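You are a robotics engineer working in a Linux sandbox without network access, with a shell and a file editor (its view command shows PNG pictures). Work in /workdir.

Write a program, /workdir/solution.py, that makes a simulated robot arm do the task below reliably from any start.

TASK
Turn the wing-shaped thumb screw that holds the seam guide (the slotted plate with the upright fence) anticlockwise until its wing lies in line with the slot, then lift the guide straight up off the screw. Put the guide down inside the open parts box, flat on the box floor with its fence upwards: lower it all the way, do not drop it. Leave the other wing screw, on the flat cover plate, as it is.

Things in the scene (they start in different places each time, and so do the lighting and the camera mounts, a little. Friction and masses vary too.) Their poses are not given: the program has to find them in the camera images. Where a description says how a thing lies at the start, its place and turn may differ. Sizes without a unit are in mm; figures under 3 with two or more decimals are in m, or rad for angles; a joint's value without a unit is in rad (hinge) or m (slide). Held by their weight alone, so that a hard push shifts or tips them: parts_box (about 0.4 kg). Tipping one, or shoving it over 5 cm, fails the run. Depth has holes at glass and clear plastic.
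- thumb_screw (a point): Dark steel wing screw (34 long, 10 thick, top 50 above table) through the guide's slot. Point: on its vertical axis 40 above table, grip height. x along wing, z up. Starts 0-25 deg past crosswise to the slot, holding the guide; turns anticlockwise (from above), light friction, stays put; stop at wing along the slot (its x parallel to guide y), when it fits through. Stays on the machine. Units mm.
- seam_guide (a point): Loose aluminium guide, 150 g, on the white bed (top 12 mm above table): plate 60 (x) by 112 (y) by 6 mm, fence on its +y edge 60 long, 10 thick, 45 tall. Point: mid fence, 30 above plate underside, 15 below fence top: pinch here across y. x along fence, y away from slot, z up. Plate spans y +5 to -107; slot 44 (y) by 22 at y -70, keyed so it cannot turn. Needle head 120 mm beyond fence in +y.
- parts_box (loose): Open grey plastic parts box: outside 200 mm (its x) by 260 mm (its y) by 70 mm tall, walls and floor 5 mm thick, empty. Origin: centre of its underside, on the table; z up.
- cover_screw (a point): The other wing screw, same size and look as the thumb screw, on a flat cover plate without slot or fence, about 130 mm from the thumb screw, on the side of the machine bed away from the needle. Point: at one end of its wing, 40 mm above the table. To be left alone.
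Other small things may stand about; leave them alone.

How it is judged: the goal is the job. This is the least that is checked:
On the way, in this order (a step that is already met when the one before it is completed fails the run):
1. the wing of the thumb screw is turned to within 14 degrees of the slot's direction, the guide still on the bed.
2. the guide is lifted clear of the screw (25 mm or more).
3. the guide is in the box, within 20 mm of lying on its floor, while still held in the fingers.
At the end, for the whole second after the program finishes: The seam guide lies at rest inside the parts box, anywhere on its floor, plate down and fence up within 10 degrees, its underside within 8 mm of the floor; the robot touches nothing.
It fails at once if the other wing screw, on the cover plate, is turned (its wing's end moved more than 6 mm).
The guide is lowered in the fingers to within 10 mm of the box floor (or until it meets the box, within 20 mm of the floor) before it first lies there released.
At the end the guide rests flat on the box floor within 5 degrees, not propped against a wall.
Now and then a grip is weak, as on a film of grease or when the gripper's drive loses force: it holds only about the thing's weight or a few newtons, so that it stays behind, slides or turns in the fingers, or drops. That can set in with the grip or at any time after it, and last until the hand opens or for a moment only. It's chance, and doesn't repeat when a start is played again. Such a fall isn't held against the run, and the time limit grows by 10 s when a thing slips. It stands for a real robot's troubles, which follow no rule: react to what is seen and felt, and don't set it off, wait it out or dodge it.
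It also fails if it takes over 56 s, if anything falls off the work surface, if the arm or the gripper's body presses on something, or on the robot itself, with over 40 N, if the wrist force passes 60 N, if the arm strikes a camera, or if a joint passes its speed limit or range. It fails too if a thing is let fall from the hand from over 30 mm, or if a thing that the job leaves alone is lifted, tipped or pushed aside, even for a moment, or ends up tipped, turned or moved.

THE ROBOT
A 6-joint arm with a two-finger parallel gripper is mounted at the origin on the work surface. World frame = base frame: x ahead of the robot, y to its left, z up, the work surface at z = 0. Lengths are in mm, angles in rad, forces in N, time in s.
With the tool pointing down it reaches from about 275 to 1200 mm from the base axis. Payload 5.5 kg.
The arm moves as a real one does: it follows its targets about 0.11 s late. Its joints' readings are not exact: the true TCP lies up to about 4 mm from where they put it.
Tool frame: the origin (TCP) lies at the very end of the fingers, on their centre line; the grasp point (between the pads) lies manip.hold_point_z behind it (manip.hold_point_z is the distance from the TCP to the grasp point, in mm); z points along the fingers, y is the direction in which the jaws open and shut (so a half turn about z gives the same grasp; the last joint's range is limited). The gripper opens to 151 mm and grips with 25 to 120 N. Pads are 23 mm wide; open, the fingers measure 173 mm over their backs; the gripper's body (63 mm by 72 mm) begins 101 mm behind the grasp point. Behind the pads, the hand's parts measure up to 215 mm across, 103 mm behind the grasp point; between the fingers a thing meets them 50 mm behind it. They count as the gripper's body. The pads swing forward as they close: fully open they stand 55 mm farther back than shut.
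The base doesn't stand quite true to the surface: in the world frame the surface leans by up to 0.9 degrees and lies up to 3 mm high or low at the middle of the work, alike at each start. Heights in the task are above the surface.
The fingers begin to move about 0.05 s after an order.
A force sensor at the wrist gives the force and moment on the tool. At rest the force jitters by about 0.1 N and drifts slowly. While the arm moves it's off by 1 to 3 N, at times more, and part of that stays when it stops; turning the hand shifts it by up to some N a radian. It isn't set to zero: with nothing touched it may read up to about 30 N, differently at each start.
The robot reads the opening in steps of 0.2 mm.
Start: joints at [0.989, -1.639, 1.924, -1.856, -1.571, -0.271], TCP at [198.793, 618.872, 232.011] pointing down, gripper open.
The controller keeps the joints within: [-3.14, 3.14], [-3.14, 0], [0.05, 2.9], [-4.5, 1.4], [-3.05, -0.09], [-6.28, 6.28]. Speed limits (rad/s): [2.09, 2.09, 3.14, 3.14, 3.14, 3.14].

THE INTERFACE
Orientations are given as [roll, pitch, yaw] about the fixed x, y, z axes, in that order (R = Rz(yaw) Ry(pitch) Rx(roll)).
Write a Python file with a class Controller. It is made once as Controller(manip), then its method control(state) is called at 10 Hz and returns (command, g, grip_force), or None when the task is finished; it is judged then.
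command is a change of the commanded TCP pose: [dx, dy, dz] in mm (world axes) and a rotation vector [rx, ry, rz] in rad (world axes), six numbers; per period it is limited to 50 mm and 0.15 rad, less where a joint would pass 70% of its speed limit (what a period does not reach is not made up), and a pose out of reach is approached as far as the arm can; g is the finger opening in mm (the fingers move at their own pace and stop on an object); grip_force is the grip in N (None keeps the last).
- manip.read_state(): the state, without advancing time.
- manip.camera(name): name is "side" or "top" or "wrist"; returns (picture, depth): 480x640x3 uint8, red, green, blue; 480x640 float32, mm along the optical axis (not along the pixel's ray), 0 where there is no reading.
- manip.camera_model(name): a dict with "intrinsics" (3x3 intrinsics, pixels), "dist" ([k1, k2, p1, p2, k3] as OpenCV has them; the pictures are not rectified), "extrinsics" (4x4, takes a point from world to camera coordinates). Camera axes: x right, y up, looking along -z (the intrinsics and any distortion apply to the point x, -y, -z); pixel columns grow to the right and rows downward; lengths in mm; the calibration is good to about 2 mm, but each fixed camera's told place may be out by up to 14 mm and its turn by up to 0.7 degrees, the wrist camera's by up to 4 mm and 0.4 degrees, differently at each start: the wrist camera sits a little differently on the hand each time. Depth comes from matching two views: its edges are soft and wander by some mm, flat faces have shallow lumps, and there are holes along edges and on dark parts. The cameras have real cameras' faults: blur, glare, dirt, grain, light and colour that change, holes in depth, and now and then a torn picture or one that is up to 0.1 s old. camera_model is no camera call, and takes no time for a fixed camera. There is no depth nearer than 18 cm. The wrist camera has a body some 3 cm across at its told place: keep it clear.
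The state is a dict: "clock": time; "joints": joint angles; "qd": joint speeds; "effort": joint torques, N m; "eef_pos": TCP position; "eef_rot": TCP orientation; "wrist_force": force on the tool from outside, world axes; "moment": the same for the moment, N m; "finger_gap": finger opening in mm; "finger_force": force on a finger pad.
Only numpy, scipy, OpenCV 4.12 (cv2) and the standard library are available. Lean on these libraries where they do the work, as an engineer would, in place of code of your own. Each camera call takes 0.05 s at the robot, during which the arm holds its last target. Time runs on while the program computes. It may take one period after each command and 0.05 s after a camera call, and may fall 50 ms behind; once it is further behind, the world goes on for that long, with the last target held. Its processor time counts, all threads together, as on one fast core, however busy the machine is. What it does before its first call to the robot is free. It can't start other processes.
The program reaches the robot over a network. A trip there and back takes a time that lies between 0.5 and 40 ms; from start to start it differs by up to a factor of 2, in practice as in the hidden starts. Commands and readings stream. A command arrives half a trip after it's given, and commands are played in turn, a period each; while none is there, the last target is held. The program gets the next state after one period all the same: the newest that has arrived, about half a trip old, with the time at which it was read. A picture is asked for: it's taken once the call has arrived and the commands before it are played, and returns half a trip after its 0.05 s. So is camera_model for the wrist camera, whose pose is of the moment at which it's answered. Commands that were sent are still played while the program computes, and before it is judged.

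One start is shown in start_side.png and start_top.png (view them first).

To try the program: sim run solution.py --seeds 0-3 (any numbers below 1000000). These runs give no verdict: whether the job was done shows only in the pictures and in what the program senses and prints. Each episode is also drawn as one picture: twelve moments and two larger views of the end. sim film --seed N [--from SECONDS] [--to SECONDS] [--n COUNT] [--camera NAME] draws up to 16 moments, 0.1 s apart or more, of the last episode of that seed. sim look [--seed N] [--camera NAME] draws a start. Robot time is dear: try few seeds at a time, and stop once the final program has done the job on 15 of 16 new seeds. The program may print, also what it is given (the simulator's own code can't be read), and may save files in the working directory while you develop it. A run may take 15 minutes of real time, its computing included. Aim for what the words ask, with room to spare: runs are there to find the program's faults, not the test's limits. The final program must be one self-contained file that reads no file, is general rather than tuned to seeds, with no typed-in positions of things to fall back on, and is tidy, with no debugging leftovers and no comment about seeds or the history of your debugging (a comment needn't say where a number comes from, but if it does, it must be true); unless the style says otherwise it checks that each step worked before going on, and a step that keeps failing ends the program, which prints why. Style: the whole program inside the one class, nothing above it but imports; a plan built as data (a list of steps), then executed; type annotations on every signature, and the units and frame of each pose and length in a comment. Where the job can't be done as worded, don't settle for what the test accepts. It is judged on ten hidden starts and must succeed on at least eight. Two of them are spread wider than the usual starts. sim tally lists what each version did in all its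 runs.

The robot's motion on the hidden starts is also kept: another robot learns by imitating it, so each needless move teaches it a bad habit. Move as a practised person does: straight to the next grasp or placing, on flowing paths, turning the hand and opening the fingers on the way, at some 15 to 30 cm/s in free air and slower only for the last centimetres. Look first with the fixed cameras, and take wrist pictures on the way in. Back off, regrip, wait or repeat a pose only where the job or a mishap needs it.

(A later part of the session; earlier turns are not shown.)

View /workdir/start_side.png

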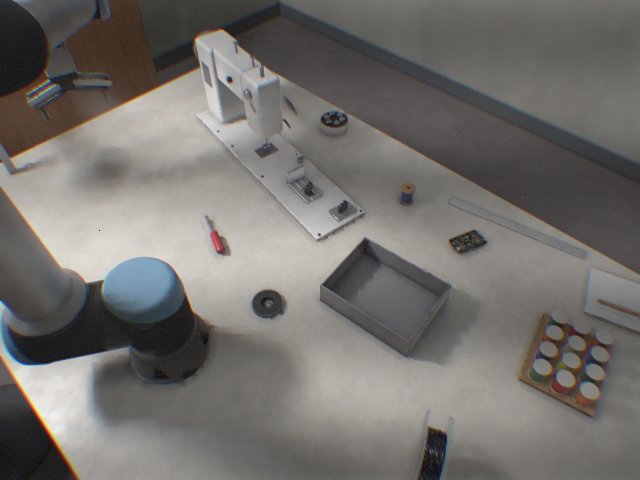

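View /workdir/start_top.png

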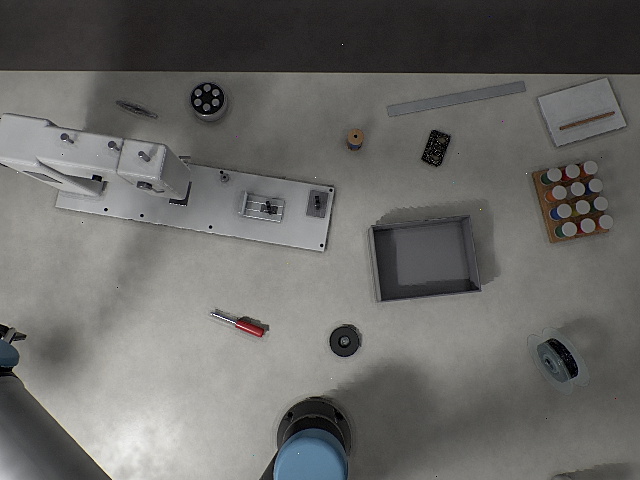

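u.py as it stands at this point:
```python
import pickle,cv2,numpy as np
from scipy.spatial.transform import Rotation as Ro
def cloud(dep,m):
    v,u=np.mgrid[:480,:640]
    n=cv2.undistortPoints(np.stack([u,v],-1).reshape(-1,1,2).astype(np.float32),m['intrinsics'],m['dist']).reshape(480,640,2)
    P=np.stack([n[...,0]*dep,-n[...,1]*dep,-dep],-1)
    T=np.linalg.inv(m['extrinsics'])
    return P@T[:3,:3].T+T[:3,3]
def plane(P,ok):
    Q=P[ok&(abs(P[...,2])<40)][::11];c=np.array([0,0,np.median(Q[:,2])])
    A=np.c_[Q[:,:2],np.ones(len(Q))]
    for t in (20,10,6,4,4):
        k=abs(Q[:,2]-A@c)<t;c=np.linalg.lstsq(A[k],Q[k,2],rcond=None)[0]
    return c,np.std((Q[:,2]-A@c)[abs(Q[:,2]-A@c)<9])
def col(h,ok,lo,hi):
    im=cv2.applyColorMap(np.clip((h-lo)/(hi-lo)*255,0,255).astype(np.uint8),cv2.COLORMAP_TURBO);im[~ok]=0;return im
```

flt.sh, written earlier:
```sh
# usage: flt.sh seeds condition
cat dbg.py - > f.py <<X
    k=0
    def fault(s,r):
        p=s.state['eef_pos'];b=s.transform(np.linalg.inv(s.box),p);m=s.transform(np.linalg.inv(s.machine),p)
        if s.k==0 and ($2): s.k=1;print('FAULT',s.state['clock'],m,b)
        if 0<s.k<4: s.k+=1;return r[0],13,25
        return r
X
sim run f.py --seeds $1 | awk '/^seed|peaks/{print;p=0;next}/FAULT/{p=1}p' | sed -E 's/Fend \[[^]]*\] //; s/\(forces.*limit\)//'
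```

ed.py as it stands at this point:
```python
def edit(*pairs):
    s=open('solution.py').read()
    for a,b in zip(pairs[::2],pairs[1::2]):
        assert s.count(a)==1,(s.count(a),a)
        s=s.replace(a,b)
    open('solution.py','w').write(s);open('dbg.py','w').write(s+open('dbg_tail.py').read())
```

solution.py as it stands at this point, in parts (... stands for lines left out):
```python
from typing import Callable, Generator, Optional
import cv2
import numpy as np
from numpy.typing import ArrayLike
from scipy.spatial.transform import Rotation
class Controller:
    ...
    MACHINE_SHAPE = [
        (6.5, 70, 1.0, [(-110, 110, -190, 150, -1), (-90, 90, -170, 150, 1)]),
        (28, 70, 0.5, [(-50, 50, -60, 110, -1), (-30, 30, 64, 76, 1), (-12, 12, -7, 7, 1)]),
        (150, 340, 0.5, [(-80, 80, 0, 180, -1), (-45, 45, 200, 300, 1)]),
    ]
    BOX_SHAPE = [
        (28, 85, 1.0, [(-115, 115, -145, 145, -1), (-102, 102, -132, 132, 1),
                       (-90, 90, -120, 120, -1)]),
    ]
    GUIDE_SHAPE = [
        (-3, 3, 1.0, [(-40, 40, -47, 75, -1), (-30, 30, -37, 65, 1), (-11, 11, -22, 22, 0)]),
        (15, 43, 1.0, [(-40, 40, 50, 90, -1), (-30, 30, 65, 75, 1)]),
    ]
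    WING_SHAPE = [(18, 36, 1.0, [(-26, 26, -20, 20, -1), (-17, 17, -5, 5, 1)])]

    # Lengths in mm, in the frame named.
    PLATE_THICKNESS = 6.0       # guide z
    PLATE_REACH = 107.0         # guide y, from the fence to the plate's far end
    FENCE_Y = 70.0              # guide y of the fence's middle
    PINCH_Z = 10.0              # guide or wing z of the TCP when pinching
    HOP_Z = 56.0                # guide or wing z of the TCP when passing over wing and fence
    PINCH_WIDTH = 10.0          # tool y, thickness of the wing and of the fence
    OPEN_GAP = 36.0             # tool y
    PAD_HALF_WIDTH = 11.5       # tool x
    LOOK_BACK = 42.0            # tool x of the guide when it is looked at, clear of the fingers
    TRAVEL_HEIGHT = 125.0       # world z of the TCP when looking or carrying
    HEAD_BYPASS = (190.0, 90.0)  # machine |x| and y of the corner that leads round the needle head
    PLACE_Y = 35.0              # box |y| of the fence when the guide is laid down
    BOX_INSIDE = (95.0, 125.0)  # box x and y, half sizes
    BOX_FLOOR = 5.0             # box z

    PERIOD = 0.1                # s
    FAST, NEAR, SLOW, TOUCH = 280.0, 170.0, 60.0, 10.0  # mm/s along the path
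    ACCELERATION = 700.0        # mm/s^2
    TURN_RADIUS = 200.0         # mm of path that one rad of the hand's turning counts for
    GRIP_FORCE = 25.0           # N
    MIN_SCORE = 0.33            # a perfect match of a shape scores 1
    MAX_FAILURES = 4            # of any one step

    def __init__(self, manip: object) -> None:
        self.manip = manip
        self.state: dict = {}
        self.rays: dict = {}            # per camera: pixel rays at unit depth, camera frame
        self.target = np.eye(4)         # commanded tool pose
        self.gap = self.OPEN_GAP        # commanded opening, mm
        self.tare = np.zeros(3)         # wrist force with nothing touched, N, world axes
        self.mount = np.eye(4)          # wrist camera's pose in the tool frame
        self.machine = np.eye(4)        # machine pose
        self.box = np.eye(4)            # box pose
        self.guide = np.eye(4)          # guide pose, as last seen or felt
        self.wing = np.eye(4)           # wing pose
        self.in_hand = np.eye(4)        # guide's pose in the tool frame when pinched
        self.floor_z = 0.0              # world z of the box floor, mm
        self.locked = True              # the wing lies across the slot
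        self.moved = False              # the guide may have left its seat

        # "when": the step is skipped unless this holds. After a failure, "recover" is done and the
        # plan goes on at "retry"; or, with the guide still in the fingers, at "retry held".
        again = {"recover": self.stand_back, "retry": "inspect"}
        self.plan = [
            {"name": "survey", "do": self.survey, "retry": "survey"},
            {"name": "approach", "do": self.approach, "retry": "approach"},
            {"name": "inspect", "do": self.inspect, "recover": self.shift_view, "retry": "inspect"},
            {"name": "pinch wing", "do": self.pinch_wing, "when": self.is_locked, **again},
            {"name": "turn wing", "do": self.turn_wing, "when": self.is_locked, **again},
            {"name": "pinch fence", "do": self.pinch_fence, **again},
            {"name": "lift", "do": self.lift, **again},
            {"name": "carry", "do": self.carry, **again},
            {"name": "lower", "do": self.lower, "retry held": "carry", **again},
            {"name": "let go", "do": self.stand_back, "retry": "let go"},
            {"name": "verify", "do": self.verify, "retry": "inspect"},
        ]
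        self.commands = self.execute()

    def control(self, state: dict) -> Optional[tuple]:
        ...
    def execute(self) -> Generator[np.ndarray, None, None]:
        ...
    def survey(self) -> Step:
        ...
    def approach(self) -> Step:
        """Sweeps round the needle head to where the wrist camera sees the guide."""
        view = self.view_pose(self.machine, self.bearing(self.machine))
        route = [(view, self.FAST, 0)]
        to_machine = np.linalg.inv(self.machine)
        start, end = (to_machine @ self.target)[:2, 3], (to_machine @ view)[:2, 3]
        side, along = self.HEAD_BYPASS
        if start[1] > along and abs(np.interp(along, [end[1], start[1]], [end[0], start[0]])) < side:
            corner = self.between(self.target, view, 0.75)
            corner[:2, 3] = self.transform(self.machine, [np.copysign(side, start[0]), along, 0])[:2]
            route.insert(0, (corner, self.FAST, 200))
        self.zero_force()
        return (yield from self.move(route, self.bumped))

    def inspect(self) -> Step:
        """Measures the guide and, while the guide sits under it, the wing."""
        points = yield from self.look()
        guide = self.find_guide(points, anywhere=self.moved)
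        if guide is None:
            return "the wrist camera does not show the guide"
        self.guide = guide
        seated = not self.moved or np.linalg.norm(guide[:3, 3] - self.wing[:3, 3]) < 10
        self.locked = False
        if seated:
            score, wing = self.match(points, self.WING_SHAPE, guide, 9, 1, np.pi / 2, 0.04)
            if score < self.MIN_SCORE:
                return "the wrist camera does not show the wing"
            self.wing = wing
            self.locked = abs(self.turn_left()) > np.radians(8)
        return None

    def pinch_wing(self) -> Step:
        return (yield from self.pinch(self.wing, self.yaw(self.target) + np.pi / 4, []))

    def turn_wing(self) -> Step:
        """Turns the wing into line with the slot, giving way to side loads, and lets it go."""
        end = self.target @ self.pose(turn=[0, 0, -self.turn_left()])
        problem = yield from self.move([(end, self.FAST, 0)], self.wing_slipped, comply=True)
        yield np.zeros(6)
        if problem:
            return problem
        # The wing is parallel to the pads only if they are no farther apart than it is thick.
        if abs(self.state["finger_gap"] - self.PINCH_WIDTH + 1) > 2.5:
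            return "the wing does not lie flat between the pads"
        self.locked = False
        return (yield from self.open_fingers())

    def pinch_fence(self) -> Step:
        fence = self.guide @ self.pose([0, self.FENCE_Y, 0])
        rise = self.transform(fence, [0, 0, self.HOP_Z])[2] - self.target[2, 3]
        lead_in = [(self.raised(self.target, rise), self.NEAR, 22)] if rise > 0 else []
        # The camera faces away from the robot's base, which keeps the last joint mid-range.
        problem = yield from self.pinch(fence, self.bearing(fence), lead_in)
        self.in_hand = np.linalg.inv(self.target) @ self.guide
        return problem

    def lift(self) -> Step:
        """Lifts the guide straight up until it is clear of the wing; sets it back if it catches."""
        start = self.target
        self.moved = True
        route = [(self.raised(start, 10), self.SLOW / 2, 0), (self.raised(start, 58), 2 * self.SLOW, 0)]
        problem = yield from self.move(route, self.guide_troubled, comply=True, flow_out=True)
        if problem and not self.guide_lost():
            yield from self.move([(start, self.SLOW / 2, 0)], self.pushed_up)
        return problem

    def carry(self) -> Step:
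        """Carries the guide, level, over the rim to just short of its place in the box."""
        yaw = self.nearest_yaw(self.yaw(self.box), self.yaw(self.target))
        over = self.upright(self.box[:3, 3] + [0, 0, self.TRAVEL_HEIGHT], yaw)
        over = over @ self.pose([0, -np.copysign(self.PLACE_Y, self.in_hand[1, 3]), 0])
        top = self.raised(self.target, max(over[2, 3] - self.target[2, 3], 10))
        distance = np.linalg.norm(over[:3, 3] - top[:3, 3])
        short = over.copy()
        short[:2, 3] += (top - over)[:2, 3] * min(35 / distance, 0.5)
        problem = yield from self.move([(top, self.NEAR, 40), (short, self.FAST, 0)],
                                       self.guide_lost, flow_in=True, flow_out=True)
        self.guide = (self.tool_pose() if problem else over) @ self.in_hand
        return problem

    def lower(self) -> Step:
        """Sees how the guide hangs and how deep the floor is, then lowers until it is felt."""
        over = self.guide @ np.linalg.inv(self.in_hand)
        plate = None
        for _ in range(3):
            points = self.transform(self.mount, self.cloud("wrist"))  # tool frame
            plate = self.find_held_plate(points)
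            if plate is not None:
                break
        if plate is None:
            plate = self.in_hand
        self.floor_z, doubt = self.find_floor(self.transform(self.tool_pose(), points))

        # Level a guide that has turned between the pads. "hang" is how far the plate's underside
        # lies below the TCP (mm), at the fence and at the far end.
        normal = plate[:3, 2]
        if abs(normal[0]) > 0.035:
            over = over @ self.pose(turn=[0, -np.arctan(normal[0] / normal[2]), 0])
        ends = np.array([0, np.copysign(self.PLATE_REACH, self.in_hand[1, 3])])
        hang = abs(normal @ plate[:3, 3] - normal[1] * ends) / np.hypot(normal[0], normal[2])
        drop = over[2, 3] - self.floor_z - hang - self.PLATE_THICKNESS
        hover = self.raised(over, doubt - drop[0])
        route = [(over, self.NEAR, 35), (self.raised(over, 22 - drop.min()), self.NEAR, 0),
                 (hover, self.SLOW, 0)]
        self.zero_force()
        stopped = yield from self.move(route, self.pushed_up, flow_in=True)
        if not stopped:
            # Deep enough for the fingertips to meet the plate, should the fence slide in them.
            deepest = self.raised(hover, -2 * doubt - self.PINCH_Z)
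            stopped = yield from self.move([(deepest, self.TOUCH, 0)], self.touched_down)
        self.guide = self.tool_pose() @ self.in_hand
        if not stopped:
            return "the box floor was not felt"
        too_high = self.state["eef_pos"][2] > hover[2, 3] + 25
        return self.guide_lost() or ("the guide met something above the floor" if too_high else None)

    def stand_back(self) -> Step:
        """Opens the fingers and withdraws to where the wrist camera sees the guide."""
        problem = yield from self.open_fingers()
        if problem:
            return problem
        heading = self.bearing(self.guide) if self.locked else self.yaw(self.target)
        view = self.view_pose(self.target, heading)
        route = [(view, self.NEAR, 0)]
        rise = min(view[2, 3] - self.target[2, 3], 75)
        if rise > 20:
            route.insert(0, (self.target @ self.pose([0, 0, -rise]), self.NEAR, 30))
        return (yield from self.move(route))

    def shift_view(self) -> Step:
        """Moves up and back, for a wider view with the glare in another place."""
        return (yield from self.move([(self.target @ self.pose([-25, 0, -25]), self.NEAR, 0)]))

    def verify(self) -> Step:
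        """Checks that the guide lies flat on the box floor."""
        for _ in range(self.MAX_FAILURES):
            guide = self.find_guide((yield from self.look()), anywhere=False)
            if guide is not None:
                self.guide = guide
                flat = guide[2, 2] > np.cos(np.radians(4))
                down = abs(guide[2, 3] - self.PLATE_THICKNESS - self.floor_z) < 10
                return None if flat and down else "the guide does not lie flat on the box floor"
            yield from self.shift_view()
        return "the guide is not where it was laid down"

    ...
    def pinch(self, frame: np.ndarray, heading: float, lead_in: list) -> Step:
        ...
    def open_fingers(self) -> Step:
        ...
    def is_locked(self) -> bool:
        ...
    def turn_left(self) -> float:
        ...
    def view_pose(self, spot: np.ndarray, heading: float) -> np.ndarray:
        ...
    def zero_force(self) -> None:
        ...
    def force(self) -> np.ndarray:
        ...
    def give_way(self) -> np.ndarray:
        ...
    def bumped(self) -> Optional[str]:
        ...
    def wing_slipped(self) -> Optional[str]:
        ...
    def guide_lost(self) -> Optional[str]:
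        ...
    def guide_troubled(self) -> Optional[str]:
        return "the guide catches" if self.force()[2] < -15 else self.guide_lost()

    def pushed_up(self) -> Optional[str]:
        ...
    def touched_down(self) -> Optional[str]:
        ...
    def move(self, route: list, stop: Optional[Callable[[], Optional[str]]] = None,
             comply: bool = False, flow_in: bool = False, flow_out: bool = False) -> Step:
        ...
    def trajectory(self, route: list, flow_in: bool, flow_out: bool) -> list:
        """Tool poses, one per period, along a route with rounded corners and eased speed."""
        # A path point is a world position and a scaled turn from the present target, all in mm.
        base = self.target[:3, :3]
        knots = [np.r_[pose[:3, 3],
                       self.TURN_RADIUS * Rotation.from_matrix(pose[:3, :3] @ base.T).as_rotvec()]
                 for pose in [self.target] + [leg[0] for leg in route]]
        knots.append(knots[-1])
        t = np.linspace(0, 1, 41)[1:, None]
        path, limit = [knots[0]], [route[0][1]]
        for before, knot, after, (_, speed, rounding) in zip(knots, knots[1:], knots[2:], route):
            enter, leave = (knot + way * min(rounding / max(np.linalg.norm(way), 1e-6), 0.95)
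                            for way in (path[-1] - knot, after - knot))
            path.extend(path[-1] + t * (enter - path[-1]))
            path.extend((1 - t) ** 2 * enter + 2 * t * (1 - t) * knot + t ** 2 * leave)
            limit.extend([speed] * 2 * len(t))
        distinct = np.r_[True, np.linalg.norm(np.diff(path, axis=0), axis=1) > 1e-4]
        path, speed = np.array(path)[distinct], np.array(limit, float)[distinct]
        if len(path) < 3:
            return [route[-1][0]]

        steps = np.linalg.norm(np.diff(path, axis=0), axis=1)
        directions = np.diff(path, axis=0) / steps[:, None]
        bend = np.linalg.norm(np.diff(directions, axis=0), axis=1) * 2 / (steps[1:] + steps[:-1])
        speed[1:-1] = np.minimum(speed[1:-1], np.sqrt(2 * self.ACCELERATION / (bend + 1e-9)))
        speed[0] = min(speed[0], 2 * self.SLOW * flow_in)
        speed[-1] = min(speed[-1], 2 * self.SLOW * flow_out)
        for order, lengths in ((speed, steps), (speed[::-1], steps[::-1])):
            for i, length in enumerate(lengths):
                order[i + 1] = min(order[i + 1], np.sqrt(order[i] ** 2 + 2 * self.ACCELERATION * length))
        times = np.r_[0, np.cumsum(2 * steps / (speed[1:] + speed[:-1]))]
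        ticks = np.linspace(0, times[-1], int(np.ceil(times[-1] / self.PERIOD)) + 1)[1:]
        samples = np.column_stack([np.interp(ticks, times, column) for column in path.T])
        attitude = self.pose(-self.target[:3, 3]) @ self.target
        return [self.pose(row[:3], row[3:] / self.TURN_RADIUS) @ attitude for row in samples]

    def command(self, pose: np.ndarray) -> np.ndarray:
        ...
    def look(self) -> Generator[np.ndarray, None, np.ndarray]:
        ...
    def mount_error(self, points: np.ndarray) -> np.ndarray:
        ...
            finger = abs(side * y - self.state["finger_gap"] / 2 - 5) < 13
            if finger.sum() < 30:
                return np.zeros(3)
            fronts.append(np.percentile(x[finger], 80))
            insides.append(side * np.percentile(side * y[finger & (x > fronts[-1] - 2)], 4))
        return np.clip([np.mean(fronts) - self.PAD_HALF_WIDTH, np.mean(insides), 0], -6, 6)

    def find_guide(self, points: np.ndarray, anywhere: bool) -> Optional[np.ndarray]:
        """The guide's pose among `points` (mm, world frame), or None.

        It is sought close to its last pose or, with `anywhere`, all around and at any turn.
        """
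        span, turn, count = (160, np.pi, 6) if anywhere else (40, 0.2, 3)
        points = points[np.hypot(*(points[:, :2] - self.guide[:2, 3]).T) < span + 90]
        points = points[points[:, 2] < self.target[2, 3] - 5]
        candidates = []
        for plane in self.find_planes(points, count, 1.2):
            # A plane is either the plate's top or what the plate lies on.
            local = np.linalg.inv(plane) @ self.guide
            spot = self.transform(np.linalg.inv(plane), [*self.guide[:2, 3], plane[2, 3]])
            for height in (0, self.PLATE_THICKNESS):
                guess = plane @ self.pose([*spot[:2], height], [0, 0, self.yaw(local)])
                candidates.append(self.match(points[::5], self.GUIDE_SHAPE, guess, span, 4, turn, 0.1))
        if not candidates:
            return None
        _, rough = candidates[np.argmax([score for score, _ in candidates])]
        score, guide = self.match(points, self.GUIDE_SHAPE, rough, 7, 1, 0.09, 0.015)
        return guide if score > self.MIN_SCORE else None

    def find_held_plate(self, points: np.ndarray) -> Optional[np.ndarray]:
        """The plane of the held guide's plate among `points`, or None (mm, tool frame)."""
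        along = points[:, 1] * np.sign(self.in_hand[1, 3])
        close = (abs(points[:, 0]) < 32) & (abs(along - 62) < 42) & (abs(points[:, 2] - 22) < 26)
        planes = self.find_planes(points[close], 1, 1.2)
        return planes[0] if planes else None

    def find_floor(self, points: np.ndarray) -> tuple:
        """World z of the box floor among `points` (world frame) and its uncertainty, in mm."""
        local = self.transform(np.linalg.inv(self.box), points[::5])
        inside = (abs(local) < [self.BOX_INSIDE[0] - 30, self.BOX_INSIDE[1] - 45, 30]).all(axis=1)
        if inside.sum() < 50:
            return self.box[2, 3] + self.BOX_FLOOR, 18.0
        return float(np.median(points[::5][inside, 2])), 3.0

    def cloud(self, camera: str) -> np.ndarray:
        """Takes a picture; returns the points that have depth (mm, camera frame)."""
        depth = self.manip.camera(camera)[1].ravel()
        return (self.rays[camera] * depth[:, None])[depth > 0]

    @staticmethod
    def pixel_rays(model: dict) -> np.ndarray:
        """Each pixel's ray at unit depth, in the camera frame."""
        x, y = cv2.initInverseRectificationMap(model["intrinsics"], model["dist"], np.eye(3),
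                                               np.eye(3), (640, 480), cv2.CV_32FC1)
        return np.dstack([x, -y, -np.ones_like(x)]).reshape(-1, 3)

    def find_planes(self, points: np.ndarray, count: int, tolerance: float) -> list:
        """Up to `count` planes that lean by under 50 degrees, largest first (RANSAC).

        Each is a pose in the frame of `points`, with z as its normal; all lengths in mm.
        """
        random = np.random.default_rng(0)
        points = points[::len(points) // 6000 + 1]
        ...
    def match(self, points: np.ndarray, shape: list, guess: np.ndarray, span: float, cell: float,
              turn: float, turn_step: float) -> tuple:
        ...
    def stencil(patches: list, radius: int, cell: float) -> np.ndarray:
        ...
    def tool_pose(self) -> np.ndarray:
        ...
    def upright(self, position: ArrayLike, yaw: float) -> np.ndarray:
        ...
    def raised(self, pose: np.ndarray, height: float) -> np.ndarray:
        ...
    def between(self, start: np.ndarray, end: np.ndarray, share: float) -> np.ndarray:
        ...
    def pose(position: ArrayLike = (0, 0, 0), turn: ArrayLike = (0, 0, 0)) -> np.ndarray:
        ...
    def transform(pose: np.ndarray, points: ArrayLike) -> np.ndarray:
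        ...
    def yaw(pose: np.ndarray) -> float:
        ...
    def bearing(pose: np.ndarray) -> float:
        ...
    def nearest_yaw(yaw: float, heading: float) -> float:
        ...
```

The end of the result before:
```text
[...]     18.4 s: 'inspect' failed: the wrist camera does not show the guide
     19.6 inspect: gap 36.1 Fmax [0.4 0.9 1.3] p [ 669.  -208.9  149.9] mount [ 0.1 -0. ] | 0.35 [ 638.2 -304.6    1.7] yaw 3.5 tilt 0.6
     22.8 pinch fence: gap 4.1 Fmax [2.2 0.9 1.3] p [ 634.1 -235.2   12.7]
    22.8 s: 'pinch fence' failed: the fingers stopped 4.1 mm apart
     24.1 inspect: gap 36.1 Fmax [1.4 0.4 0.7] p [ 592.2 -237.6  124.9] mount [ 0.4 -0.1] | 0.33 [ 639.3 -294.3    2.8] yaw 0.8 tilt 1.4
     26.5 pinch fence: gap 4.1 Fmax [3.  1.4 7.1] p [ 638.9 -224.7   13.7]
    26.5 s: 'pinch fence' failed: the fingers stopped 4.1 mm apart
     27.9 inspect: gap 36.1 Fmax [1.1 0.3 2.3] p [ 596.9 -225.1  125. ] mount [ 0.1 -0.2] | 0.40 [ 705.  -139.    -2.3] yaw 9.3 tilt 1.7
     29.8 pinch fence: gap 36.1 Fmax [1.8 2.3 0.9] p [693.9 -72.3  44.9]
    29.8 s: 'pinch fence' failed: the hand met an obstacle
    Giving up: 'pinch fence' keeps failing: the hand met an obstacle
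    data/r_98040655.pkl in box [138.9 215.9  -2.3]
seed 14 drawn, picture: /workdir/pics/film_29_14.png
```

```bash
cd /workdir; python3 -c "
import cv2,numpy as np
cv2.imwrite('pics/a.png',np.vstack([cv2.imread('pics/'+f)[675:] for f in ('film_28_13.png','film_29_14.png')]))"; sim film --seed 13 --from 10.5 --to 12 --n 16 --camera wrist; sim film --seed 14 --from 12.2 --to 13.7 --n 16 --camera wrist
```

View /workdir/pics/a.png

```text
picture: /workdir/pics/part_0_13.png
picture: /workdir/pics/part_1_14.png
```

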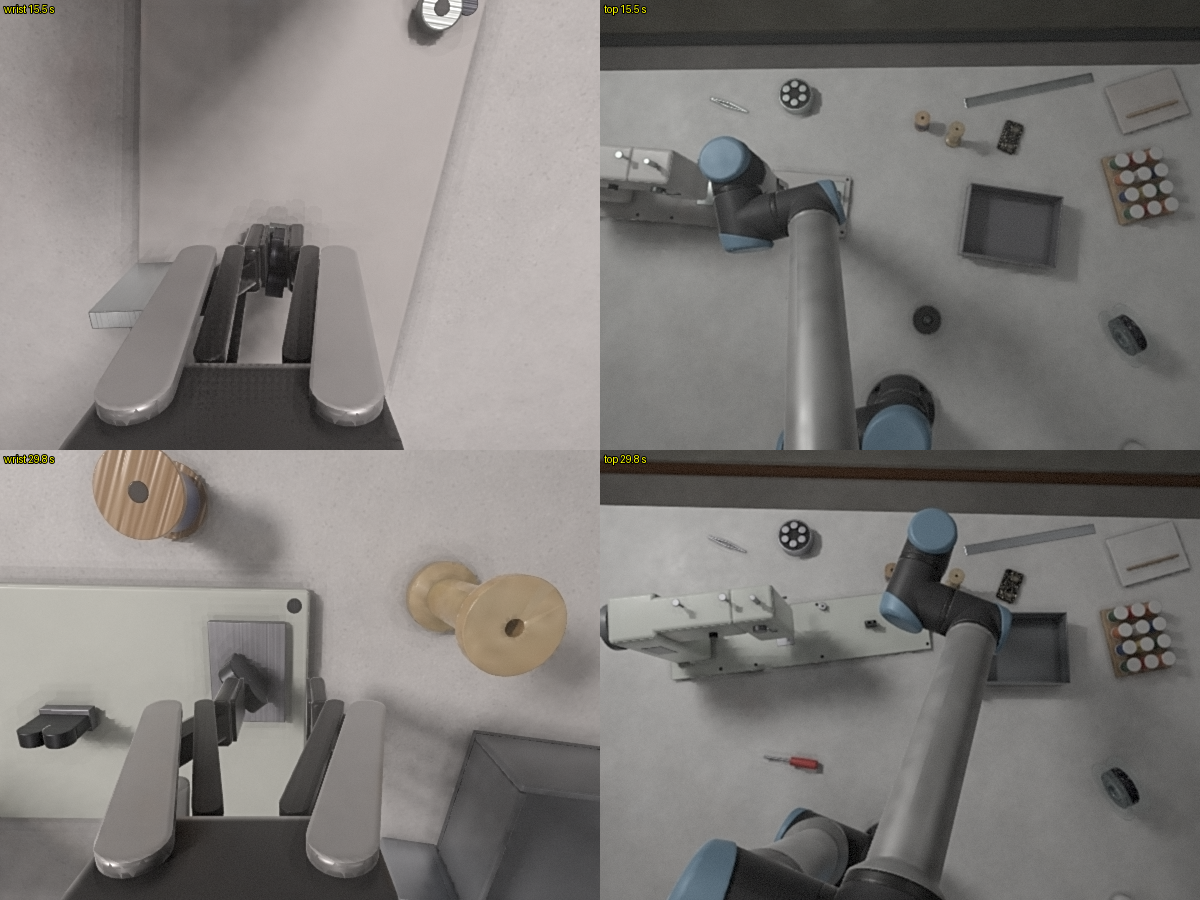

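View /workdir/pics/part_0_13.png

View /workdir/pics/part_1_14.png

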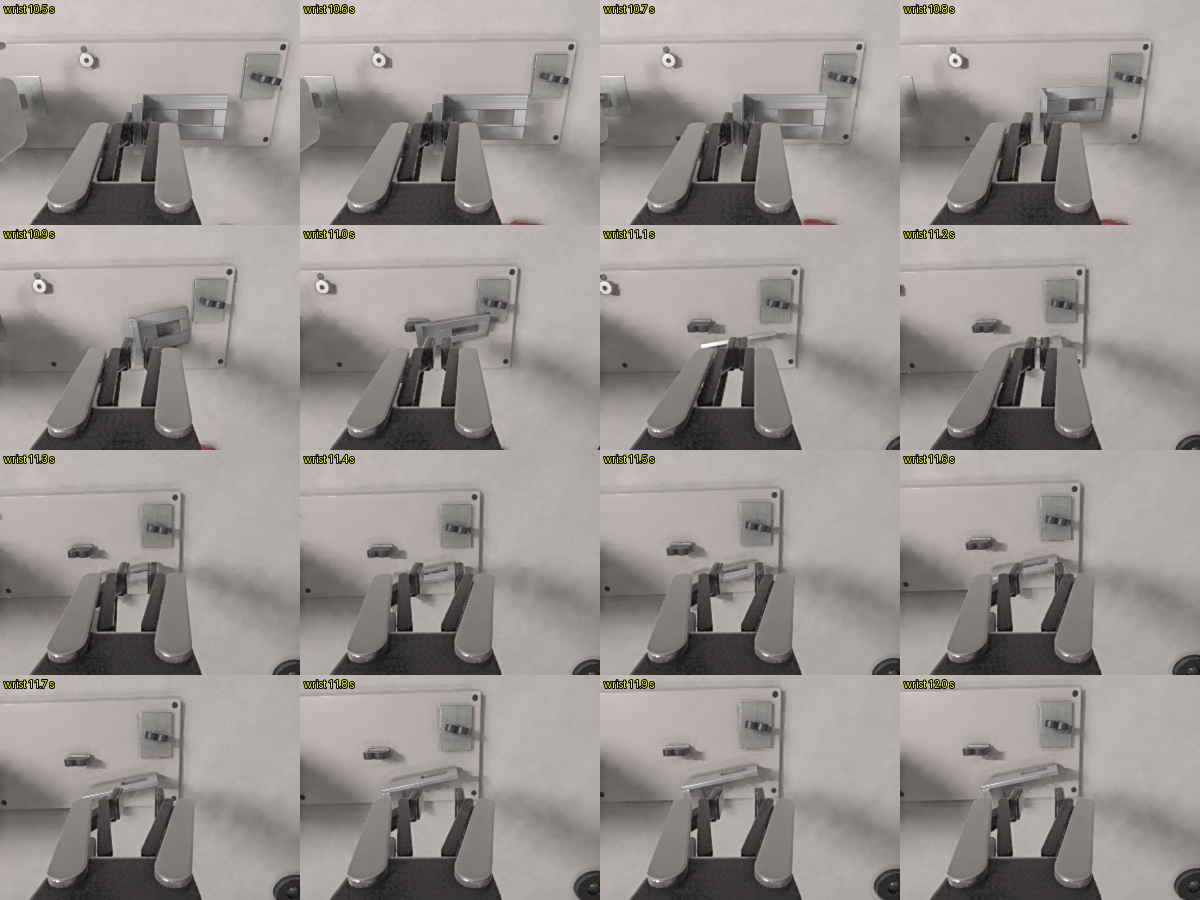

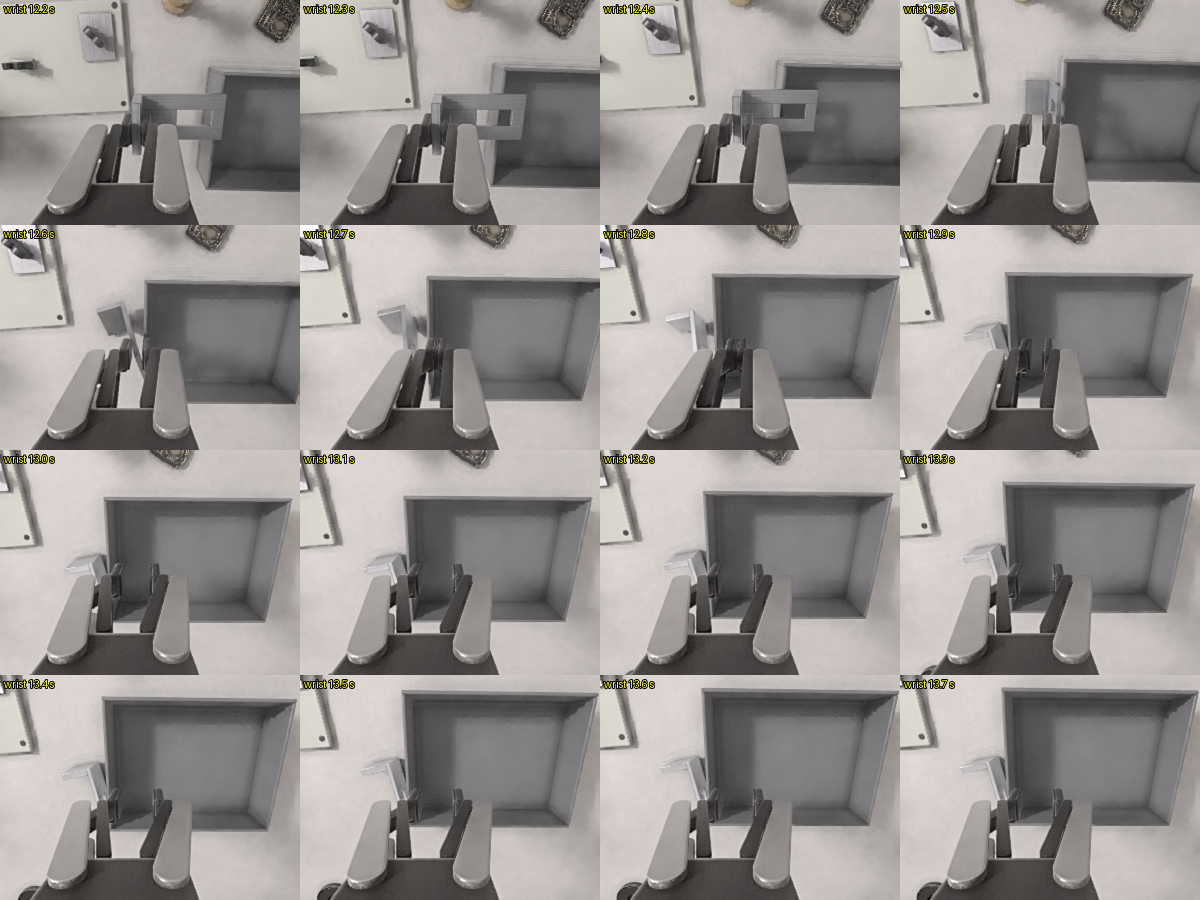

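```bash
cd /workdir; python3 - <<'E'
from ed import edit
s=open('solution.py').read()
def body(a,b): return s[s.index('    def '+a+'('):s.index('    def '+b+'(')]
edit(body('inspect','turn_wing'),'''    def inspect(self) -> Step:
        """Measures the guide and, while the guide sits under it, the wing."""
        points = yield from self.look()
        guide = self.find_guide(points, anywhere=self.moved)
        if guide is None:
            return "the wrist camera does not show the guide, fence up or on its edge"
        self.guide = guide
        self.seated = not self.moved or np.linalg.norm(guide[:3, 3] - self.wing[:3, 3]) < 10
        self.locked = False
        if self.seated:
            score, wing = self.match(points, self.WING_SHAPE, guide, 9, 1, np.pi / 2, 0.04)
            if score < self.MIN_SCORE:
                return "the wrist camera does not show the wing"
            self.wing = wing
            self.locked = abs(self.turn_left()) > np.radians(8)
        return None

    def pinch_wing(self) -> Step:
        grasp = self.wing @ self.pose([0, 0, self.PINCH_Z], [np.pi, 0, 0])
        return (yield from self.pinch(grasp, self.yaw(self.target) + np.pi / 4))

''',
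body('pinch_fence','shift_view'),'''    def pinch_fence(self) -> Step:
        """Grips the fence from above or, if the guide stands on its edge, over its upper corner."""
        grasp = self.guide @ self.pose([0, self.FENCE_Y, self.PINCH_Z], [np.pi, 0, 0])
        if self.guide[2, 2] < 0.5:
            up = np.sign(self.guide[2, 0])
            grasp = grasp @ self.pose([10 * up, 0, -7], [0, -up * np.pi / 4, 0])
            wrist = self.transform(np.linalg.inv(self.machine) @ grasp, [0, 0, -self.WRIST_BACK])
            if abs(wrist[0]) < self.HEAD_BYPASS[0] and wrist[1] > self.HEAD_BYPASS[1]:
                return "the needle head leaves no room to right the fallen guide"
        # The camera faces away from the robot's base, which keeps the last joint mid-range.
        problem = yield from self.pinch(grasp, self.bearing(grasp))
        self.in_hand = np.linalg.inv(self.target) @ self.guide
        return problem

    def lift(self) -> Step:
        """Lifts the guide straight up, clear of the wing; sets it back if it catches or slides."""
        self.moved = True
        off_centre = self.guide[:3, 1] @ (self.wing - self.guide)[:3, 3]  # mm, guide y
        if self.seated and abs(off_centre) > 4:
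            centred = self.pose(off_centre * self.guide[:3, 1]) @ self.target
            yield from self.move([(centred, self.SLOW / 2, 0)], self.bumped)
        start = self.target
        route = [(self.raised(start, 10), self.SLOW / 2, 0), (self.raised(start, 58), self.FLOW, 0)]
        problem = yield from self.move(route, self.guide_troubled, comply=True, flow_out=True)
        if problem and not self.guide_lost():
            yield from self.move([(start, self.SLOW / 2, 0)], self.pushed_up)
        return problem

    def carry(self) -> Step:
        """Carries the guide over the rim, levelling it, to just short of its place in the box."""
        # Of the two ways the guide can lie along the box, it takes the one with less turning.
        across = np.arctan2(-self.guide[0, 1], self.guide[1, 1])
        yaw = self.nearest_yaw(self.yaw(self.box), across)
        self.place = (self.pose(self.box[:3, 3], [0, 0, yaw])
                      @ self.pose([0, self.PLACE_Y - self.FENCE_Y, 0]))
        over = self.raised(self.place, self.TRAVEL_HEIGHT - self.PINCH_Z) @ np.linalg.inv(self.in_hand)
        top = self.raised(self.target, max(over[2, 3] - self.target[2, 3], 10))
        way_back = (top - over)[:3, 3] * [1, 1, 0]
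        short = self.pose(way_back * 35 / max(np.linalg.norm(way_back), 70)) @ over
        problem = yield from self.move([(top, self.NEAR, 40), (short, self.FAST, 0)],
                                       self.guide_lost, flow_in=True, flow_out=True)
        self.guide = self.tool_pose() @ self.in_hand
        return problem

    def lower(self) -> Step:
        """Sees how the guide hangs and how deep the floor is, then lowers until it is felt."""
        points = self.transform(self.mount, self.cloud("wrist"))  # mm, tool frame
        self.in_hand, droop = self.find_held_guide(points)
        self.floor_z, doubt = self.find_floor(self.transform(self.tool_pose(), points))
        hover = (self.raised(self.place, self.floor_z + self.PLATE_THICKNESS + doubt)
                 @ np.linalg.inv(self.in_hand))
        route = [(self.raised(hover, self.target[2, 3] - hover[2, 3]), self.NEAR, 35),
                 (self.raised(hover, 20 + droop), self.NEAR, 0), (hover, self.SLOW, 0)]
        self.zero_force()
        stopped = yield from self.move(route, self.pushed_up, flow_in=True)
        if not stopped:
            # Deep enough for the fingertips to meet the plate, should the fence slide in them.
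            deepest = self.raised(hover, -2 * doubt - self.PINCH_Z)
            stopped = yield from self.move([(deepest, self.TOUCH, 0)], self.touched_down)
        self.guide = self.tool_pose() @ self.in_hand
        if not stopped:
            return "the box floor was not felt"
        too_high = self.state["eef_pos"][2] > hover[2, 3] + 25
        return self.guide_lost() or ("the guide met something above the floor" if too_high else None)

    def stand_back(self) -> Step:
        """Opens the fingers and withdraws to where the wrist camera sees the guide."""
        problem = yield from self.open_fingers()
        if problem:
            return problem
        heading = self.bearing(self.guide) if self.locked else self.yaw(self.target)
        view = self.view_pose(self.target, heading)
        rise = min(view[2, 3] - self.target[2, 3], 75)
        if rise > 20:
            route = [(self.target @ self.pose([0, 0, -rise]), self.NEAR, 30), (view, self.NEAR, 0)]
        else:  # a guide that fell from this high needs a wider view
            route = [(view @ self.pose([-60, 0, -25]), self.FAST, 0)]
        return (yield from self.move(route))

''',
body('pinch','open_fingers').split('        self.zero_force()')[0],'''    def pinch(self, grasp: np.ndarray, heading: float) -> Step:
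        """Comes down on a wing or fence, to the tool pose `grasp`, and grips it.

        Of the two equal grasps it takes that whose world yaw is nearer to `heading`.
        """
        if np.cos(self.yaw(grasp) - heading) < 0:
            grasp = grasp @ self.pose(turn=[0, 0, np.pi])
        # Lengths (mm, tool z) of the straight way in and its slow part; longer after a fall.
        straight, slow = (self.HOP_Z - self.PINCH_Z, 30) if self.seated else (90, 65)
        above = grasp @ self.pose([0, 0, -straight])
        route = [(above, self.FAST, 16), (grasp @ self.pose([0, 0, -slow]), self.NEAR, 0),
                 (grasp, self.SLOW, 0)]
        if above[2, 3] > self.target[2, 3]:
            route.insert(0, (self.raised(self.target, above[2, 3] - self.target[2, 3]), self.NEAR, 22))
''',
body('find_guide','find_floor'),'''    def find_guide(self, points: np.ndarray, anywhere: bool) -> Optional[np.ndarray]:
        """The guide's pose among `points` (mm, world frame), or None.

        It is sought close to its last pose or, with `anywhere`, all around, at any turn and also
        standing on an edge; among so many look-alikes it must then match better.
        """
        span, turn, count = (160, np.pi, 6) if anywhere else (40, 0.2, 3)
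        needed = self.SURE_SCORE if anywhere else self.MIN_SCORE
        points = points[np.hypot(*(points[:, :2] - self.guide[:2, 3]).T) < span + 90]
        points = points[points[:, 2] < self.target[2, 3] - 5]
        planes = []
        for plane in self.find_planes(points, count, 1.2):
            spot = self.transform(np.linalg.inv(plane), [*self.guide[:2, 3], plane[2, 3]])
            planes.append(plane @ self.pose([*spot[:2], 0], [0, 0, self.yaw(self.guide)]))
        if not planes:
            return None

        # The ways it may lie: (shape, planes to try, guide's pose in the shape's frame).
        # A plane is either the plate's top or what the guide rests on.
        tops = planes + [plane @ self.pose([0, 0, self.PLATE_THICKNESS]) for plane in planes]
        ways = [(self.GUIDE_SHAPE, tops, np.eye(4))]
        if anywhere:
            ways += [(shape, planes[:3], self.pose([0, 0, 30], [0, side * np.pi / 2, 0]))
                     for side, shape in self.ON_EDGE_SHAPES.items()]
        for shape, guesses, offset in ways:
            scores, poses = zip(*(self.match(points[::5], shape, guess, span, 4, turn, 0.1)
                                  for guess in guesses))
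            score, pose = self.match(points, shape, poses[np.argmax(scores)], 7, 1, 0.09, 0.015)
            if score > needed:
                return pose @ offset
        return None

    def find_held_guide(self, points: np.ndarray) -> tuple:
        """The guide's pose in the tool frame and the droop (mm) of its plate's far end.

        The plate's plane among `points` (mm, tool frame) shows whether it has slid or turned
        between the pads. With too little of it in sight, the pose at the pinch stands.
        """
        local = self.transform(np.linalg.inv(self.in_hand), points[::3])
        local = local[(abs(local - [0, 8, -12]) < [32, 42, 26]).all(axis=1)]
        planes = self.find_planes(local, 1, 1.2) if len(local) > 400 else []
        if not planes:
            return self.in_hand, 0.0
        normal, centre = planes[0][:3, 2], planes[0][:3, 3]
        at_fence, at_end = ((normal @ centre - normal[1] * y) / normal[2]
                            for y in (self.FENCE_Y, self.PLATE_END_Y))
        roll = np.arctan2(normal[0], normal[2])
        slip = self.pose([0, 0, at_fence], [0, roll if abs(roll) > np.radians(2) else 0, 0])
        return self.in_hand @ slip, float(np.clip(at_fence - at_end, 0, 40))

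''',
'''        return "the guide catches" if self.force()[2] < -15 else self.guide_lost()
''','''        if self.state["finger_force"] < 0.4 * self.GRIP_FORCE:
            return self.guide_lost() or "the grip on the guide has gone weak"
        return "the guide catches" if self.force()[2] < -15 else self.guide_lost()
''',
'''    WING_SHAPE =''','''    ON_EDGE_SHAPES = {  # the guide rolled a quarter turn either way about its y; z = 0 beneath it
        1: [(54, 63, 1.0, [(-18, 51, -52, 88, -1), (-6, 0, -37, 75, 1), (0, 39, 65, 75, 1)])],
        -1: [(54, 63, 1.0, [(-51, 18, -52, 88, -1), (0, 6, -37, 75, 1), (-39, 0, 65, 75, 1)])],
    }
    WING_SHAPE =''',
'''    PLATE_REACH = 107.0         # guide y, from the fence to the plate's far end''','''    PLATE_END_Y = -37.0         # guide y of the plate's far end''',
'''    LOOK_BACK =''','''    WRIST_BACK = 330.0          # tool -z, about where the arm's wrist is
    LOOK_BACK =''',
'''    FAST, NEAR, SLOW, TOUCH = 280.0, 170.0, 60.0, 10.0  # mm/s along the path
''','''    FAST, NEAR, SLOW, TOUCH = 280.0, 170.0, 60.0, 10.0  # mm/s along the path
    FLOW = 120.0                # mm/s at which one step hands the motion on to the next
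''',
'2 * self.SLOW * flow_in','self.FLOW * flow_in','2 * self.SLOW * flow_out','self.FLOW * flow_out',
'''    MIN_SCORE = 0.33            # a perfect match of a shape scores 1
''','''    MIN_SCORE = 0.38            # a perfect match of a shape scores 1
    SURE_SCORE = 0.55
''',
'''        self.floor_z = 0.0 ''','''        self.place = np.eye(4)          # guide pose wanted in the box, at world z = 0
        self.floor_z = 0.0 ''',
'''        self.moved = False ''','''        self.seated = True              # the guide was last seen on the screw
        self.moved = False ''',
'[-25, 0, -25]','[-35, 0, -20]')
t=open('dbg_tail.py').read()
a=t.index('    def find_held_plate');b=t.index('    def fault')
open('dbg_tail.py','w').write(t[:a]+"    def find_held_guide(s,p):\n        r=super().find_held_guide(p);s.notes=s.notes+['held',r[0][:3,3],r[0][:3,2],round(r[1],1)];return r\n"+t[b:])
edit()
E
cat > off2.py <<'E'
from u import *
import sys,time
from dbg import Controller
d=pickle.load(open('data/s0.pkl','rb'))
c=Controller(None);rays=c.pixel_rays(d['wrist_m']);R=[]
for n,(im,dep),st,mount,g,cur in pickle.load(open(sys.argv[1],'rb'))[1][2:]:
    if cur!='inspect':continue
    c.state=st;c.target=c.tool_pose();c.guide=g;c.notes=[];P=c.transform(c.target@mount,rays*dep.reshape(-1,1));t=time.process_time()
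    print(c.find_guide(P[dep.ravel()>0],True) is not None,*c.notes,time.process_time()-t)
    R.append(np.vstack([im[...,::-1],col(P[:,2].reshape(480,640),dep>0,-5,90)]))
cv2.imwrite('pics/a.png',np.hstack(R[:3]))
E
OMP_NUM_THREADS=1 python3 off2.py data/r_98040655.pkl
bash flt.sh 13 "s.cur=='carry' and m[1]<40";  bash flt.sh 14 "s.cur=='carry' and b[1]<250"
```

```text
False | 0.36 [ 602.  -278.1    1.6] yaw -87.9 tilt 2.2 | 0.42 [ 548.6 -503.1   -1.7] yaw 93.6 tilt 0.1 | 0.41 [ 477.9 -442.    -1.8] yaw -175.5 tilt 0.1 0.7170606510000002
True | 0.31 [ 637.8 -301.8    1.3] yaw 2.7 tilt 0.9 | 0.46 [ 473.2 -309.6   -4.9] yaw 4.1 tilt 0.7 | 0.56 [ 491.4 -232.7   -3.9] yaw -74.4 tilt 0.7 0.720576034
True | 0.36 [ 638.2 -304.6    1.6] yaw 3.4 tilt 0.6 | 0.42 [ 611.3 -244.     1.5] yaw -87.9 tilt 0.9 | 0.58 [ 492.3 -232.7   -3.9] yaw -74.0 tilt 0.6 0.7177529120000001
True | 0.37 [ 704.3 -140.7   -3. ] yaw 9.4 tilt 0.8 | 0.56 [ 597.9 -237.4    5.6] yaw -86.1 tilt 3.4 0.6279983230000004
True | 0.39 [ 705.5 -138.8   -2.1] yaw 9.7 tilt 1.0 | 0.56 [ 597.1 -227.1    7.9] yaw -88.7 tilt 1.7 0.6341872369999999
seed 13: ran (31.07 s, 1.58 s of it while the program computed)
  peaks : {'wrist_N': 15.76, 'joint_speed': 0.66}
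    FAULT 10.675 [-14.3  35.9 121.6] [-36.4 666.1 121.6]
     11.2 carry: gap 0.0 Fmax [0.8 1.5 1.8] p [573.6 240.4 125.1]
    11.2 s: 'carry' failed: the guide slipped from the fingers
     12.4 inspect: gap 36.1 Fmax [0.1 0.7 1.1] p [468.6 216.2 150. ] mount [1.7 1.2] | 0.48 [514.2 323.4  15.2] yaw -96.1 tilt 0.5 | 0.42 [464.  282.9  14.7] yaw -87.9 tilt 0.5 | 0.82 [534.8 218.   14.4] yaw 2.1 tilt 0.5
     15.6 pinch fence: gap 8.6 Fmax [4.2 1.2 2.8] p [515.3 287.   55.1]
     16.0 lift: gap 9.8 Fmax [0.8 0.5 2.7] p [515.2 287.   57.9]
    16.0 s: 'lift' failed: the grip on the guide has gone weak
     18.7 inspect: gap 36.1 Fmax [0.8 0.4 1.1] p [502.4 247.3 125. ] mount [1.8 1.5] | 0.36 [536.9 186.1  20.5] yaw -101.1 tilt 0.9 | 0.48 [464.  282.2  15. ] yaw -87.6 tilt 0.9 | 0.58 [534.3 217.8  14.4] yaw 1.7 tilt 0.9
     22.4 pinch fence: gap 8.6 Fmax [3.8 1.7 3.1] p [515.2 286.7  55.5]
     23.3 lift: gap 8.6 Fmax [1.5 0.6 2.7] p [515.1 286.7  98.8]
     25.8 carry: gap 8.6 Fmax [3.5 2.1 2.3] p [ 529.8 -220.6  131.8]
     27.4 lower: gap 8.6 Fmax [2.1 3.8 1.8] p [ 531.3 -275.6   24.6] held [ 5.7 70.  19.8] [-0.7  0.  -0.7] 0.2 floor [-0.2  3. ]
     29.4 let go: gap 36.1 Fmax [ 3.4  3.1 10.5] p [ 493.3 -269.5  123.2]
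     29.6 verify: gap 36.1 Fmax [4.1 2.6 2.3] p [ 489.8 -268.9  125. ] mount [1.8 1.1] | 0.86 [ 509.3 -343.1    5.5] yaw -9.2 tilt 0.6
    Done: the guide lies flat in the box.
    data/r_393221110.pkl in box [ -1.  -35.2   5.5]
seed 13 drawn, picture: /workdir/pics/film_30_13.png
seed 14: ran (20.03 s, 2.65 s of it while the program computed)
  peaks : {'wrist_N': 18.82, 'joint_speed': 0.45}
    FAULT 12.3083 [ -74.9 -215.3  124.8] [ 33.5 224.  124.8]
     12.8 carry: gap 0.0 Fmax [1.5 1.5 1.6] p [ 584.9 -269.7  125. ]
    12.8 s: 'carry' failed: the guide slipped from the fingers
     14.0 inspect: gap 36.1 Fmax [0.5 0.5 0.6] p [ 480.4 -299.3  150. ] mount [-0.   0.1] | 0.20 [ 515.  -435.5   -2.1] yaw -175.8 tilt 2.8 | 0.37 [ 470.1 -314.4   -2.3] yaw 3.3 tilt 0.2 | 0.41 [ 479.2 -440.9   -2.4] yaw -176.5 tilt 0.2
    14.0 s: 'inspect' failed: the wrist camera does not show the guide, fence up or on its edge
     15.5 inspect: gap 36.1 Fmax [0.2 0.5 0.9] p [ 445.5 -301.4  170. ] mount [0.3 0.2] | 0.36 [ 531.5 -282.9    2.1] yaw 94.6 tilt 2.6 | 0.40 [ 547.2 -502.7   -2.8] yaw 94.8 tilt 1.0 | 0.34 [ 478.7 -441.9   -3.7] yaw -177.2 tilt 1.0
    15.5 s: 'inspect' failed: the wrist camera does not show the guide, fence up or on its edge
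     17.0 inspect: gap 36.1 Fmax [0.4 0.8 1.5] p [ 410.5 -303.6  190. ] mount [ 0.3 -0.1] | 0.31 [ 545.1 -467.6   -1.9] yaw 91.5 tilt 1.0 | 0.43 [ 470.  -305.6   -0.2] yaw 4.0 tilt 1.0 | 0.40 [ 478.5 -440.8   -2.6] yaw -177.0 tilt 1.0
    17.0 s: 'inspect' failed: the wrist camera does not show the guide, fence up or on its edge
     18.2 inspect: gap 36.1 Fmax [0.4 0.7 1.1] p [ 375.6 -305.7  210. ] mount [0.2 0.3] | 0.29 [ 504. -308.    1.] yaw 8.7 tilt 1.1 | 0.45 [ 473.4 -308.9    0. ] yaw 3.3 tilt 1.1 | 0.45 [ 481.3 -439.7   -2.5] yaw -176.0 tilt 1.1
    18.2 s: 'inspect' failed: the wrist camera does not show the guide, fence up or on its edge
    Giving up: 'inspect' keeps failing: the wrist camera does not show the guide, fence up or on its edge
    data/r_334061278.pkl in box [ 10.7  22.5 115. ]
seed 14 drawn, picture: /workdir/pics/film_31_14.png
```

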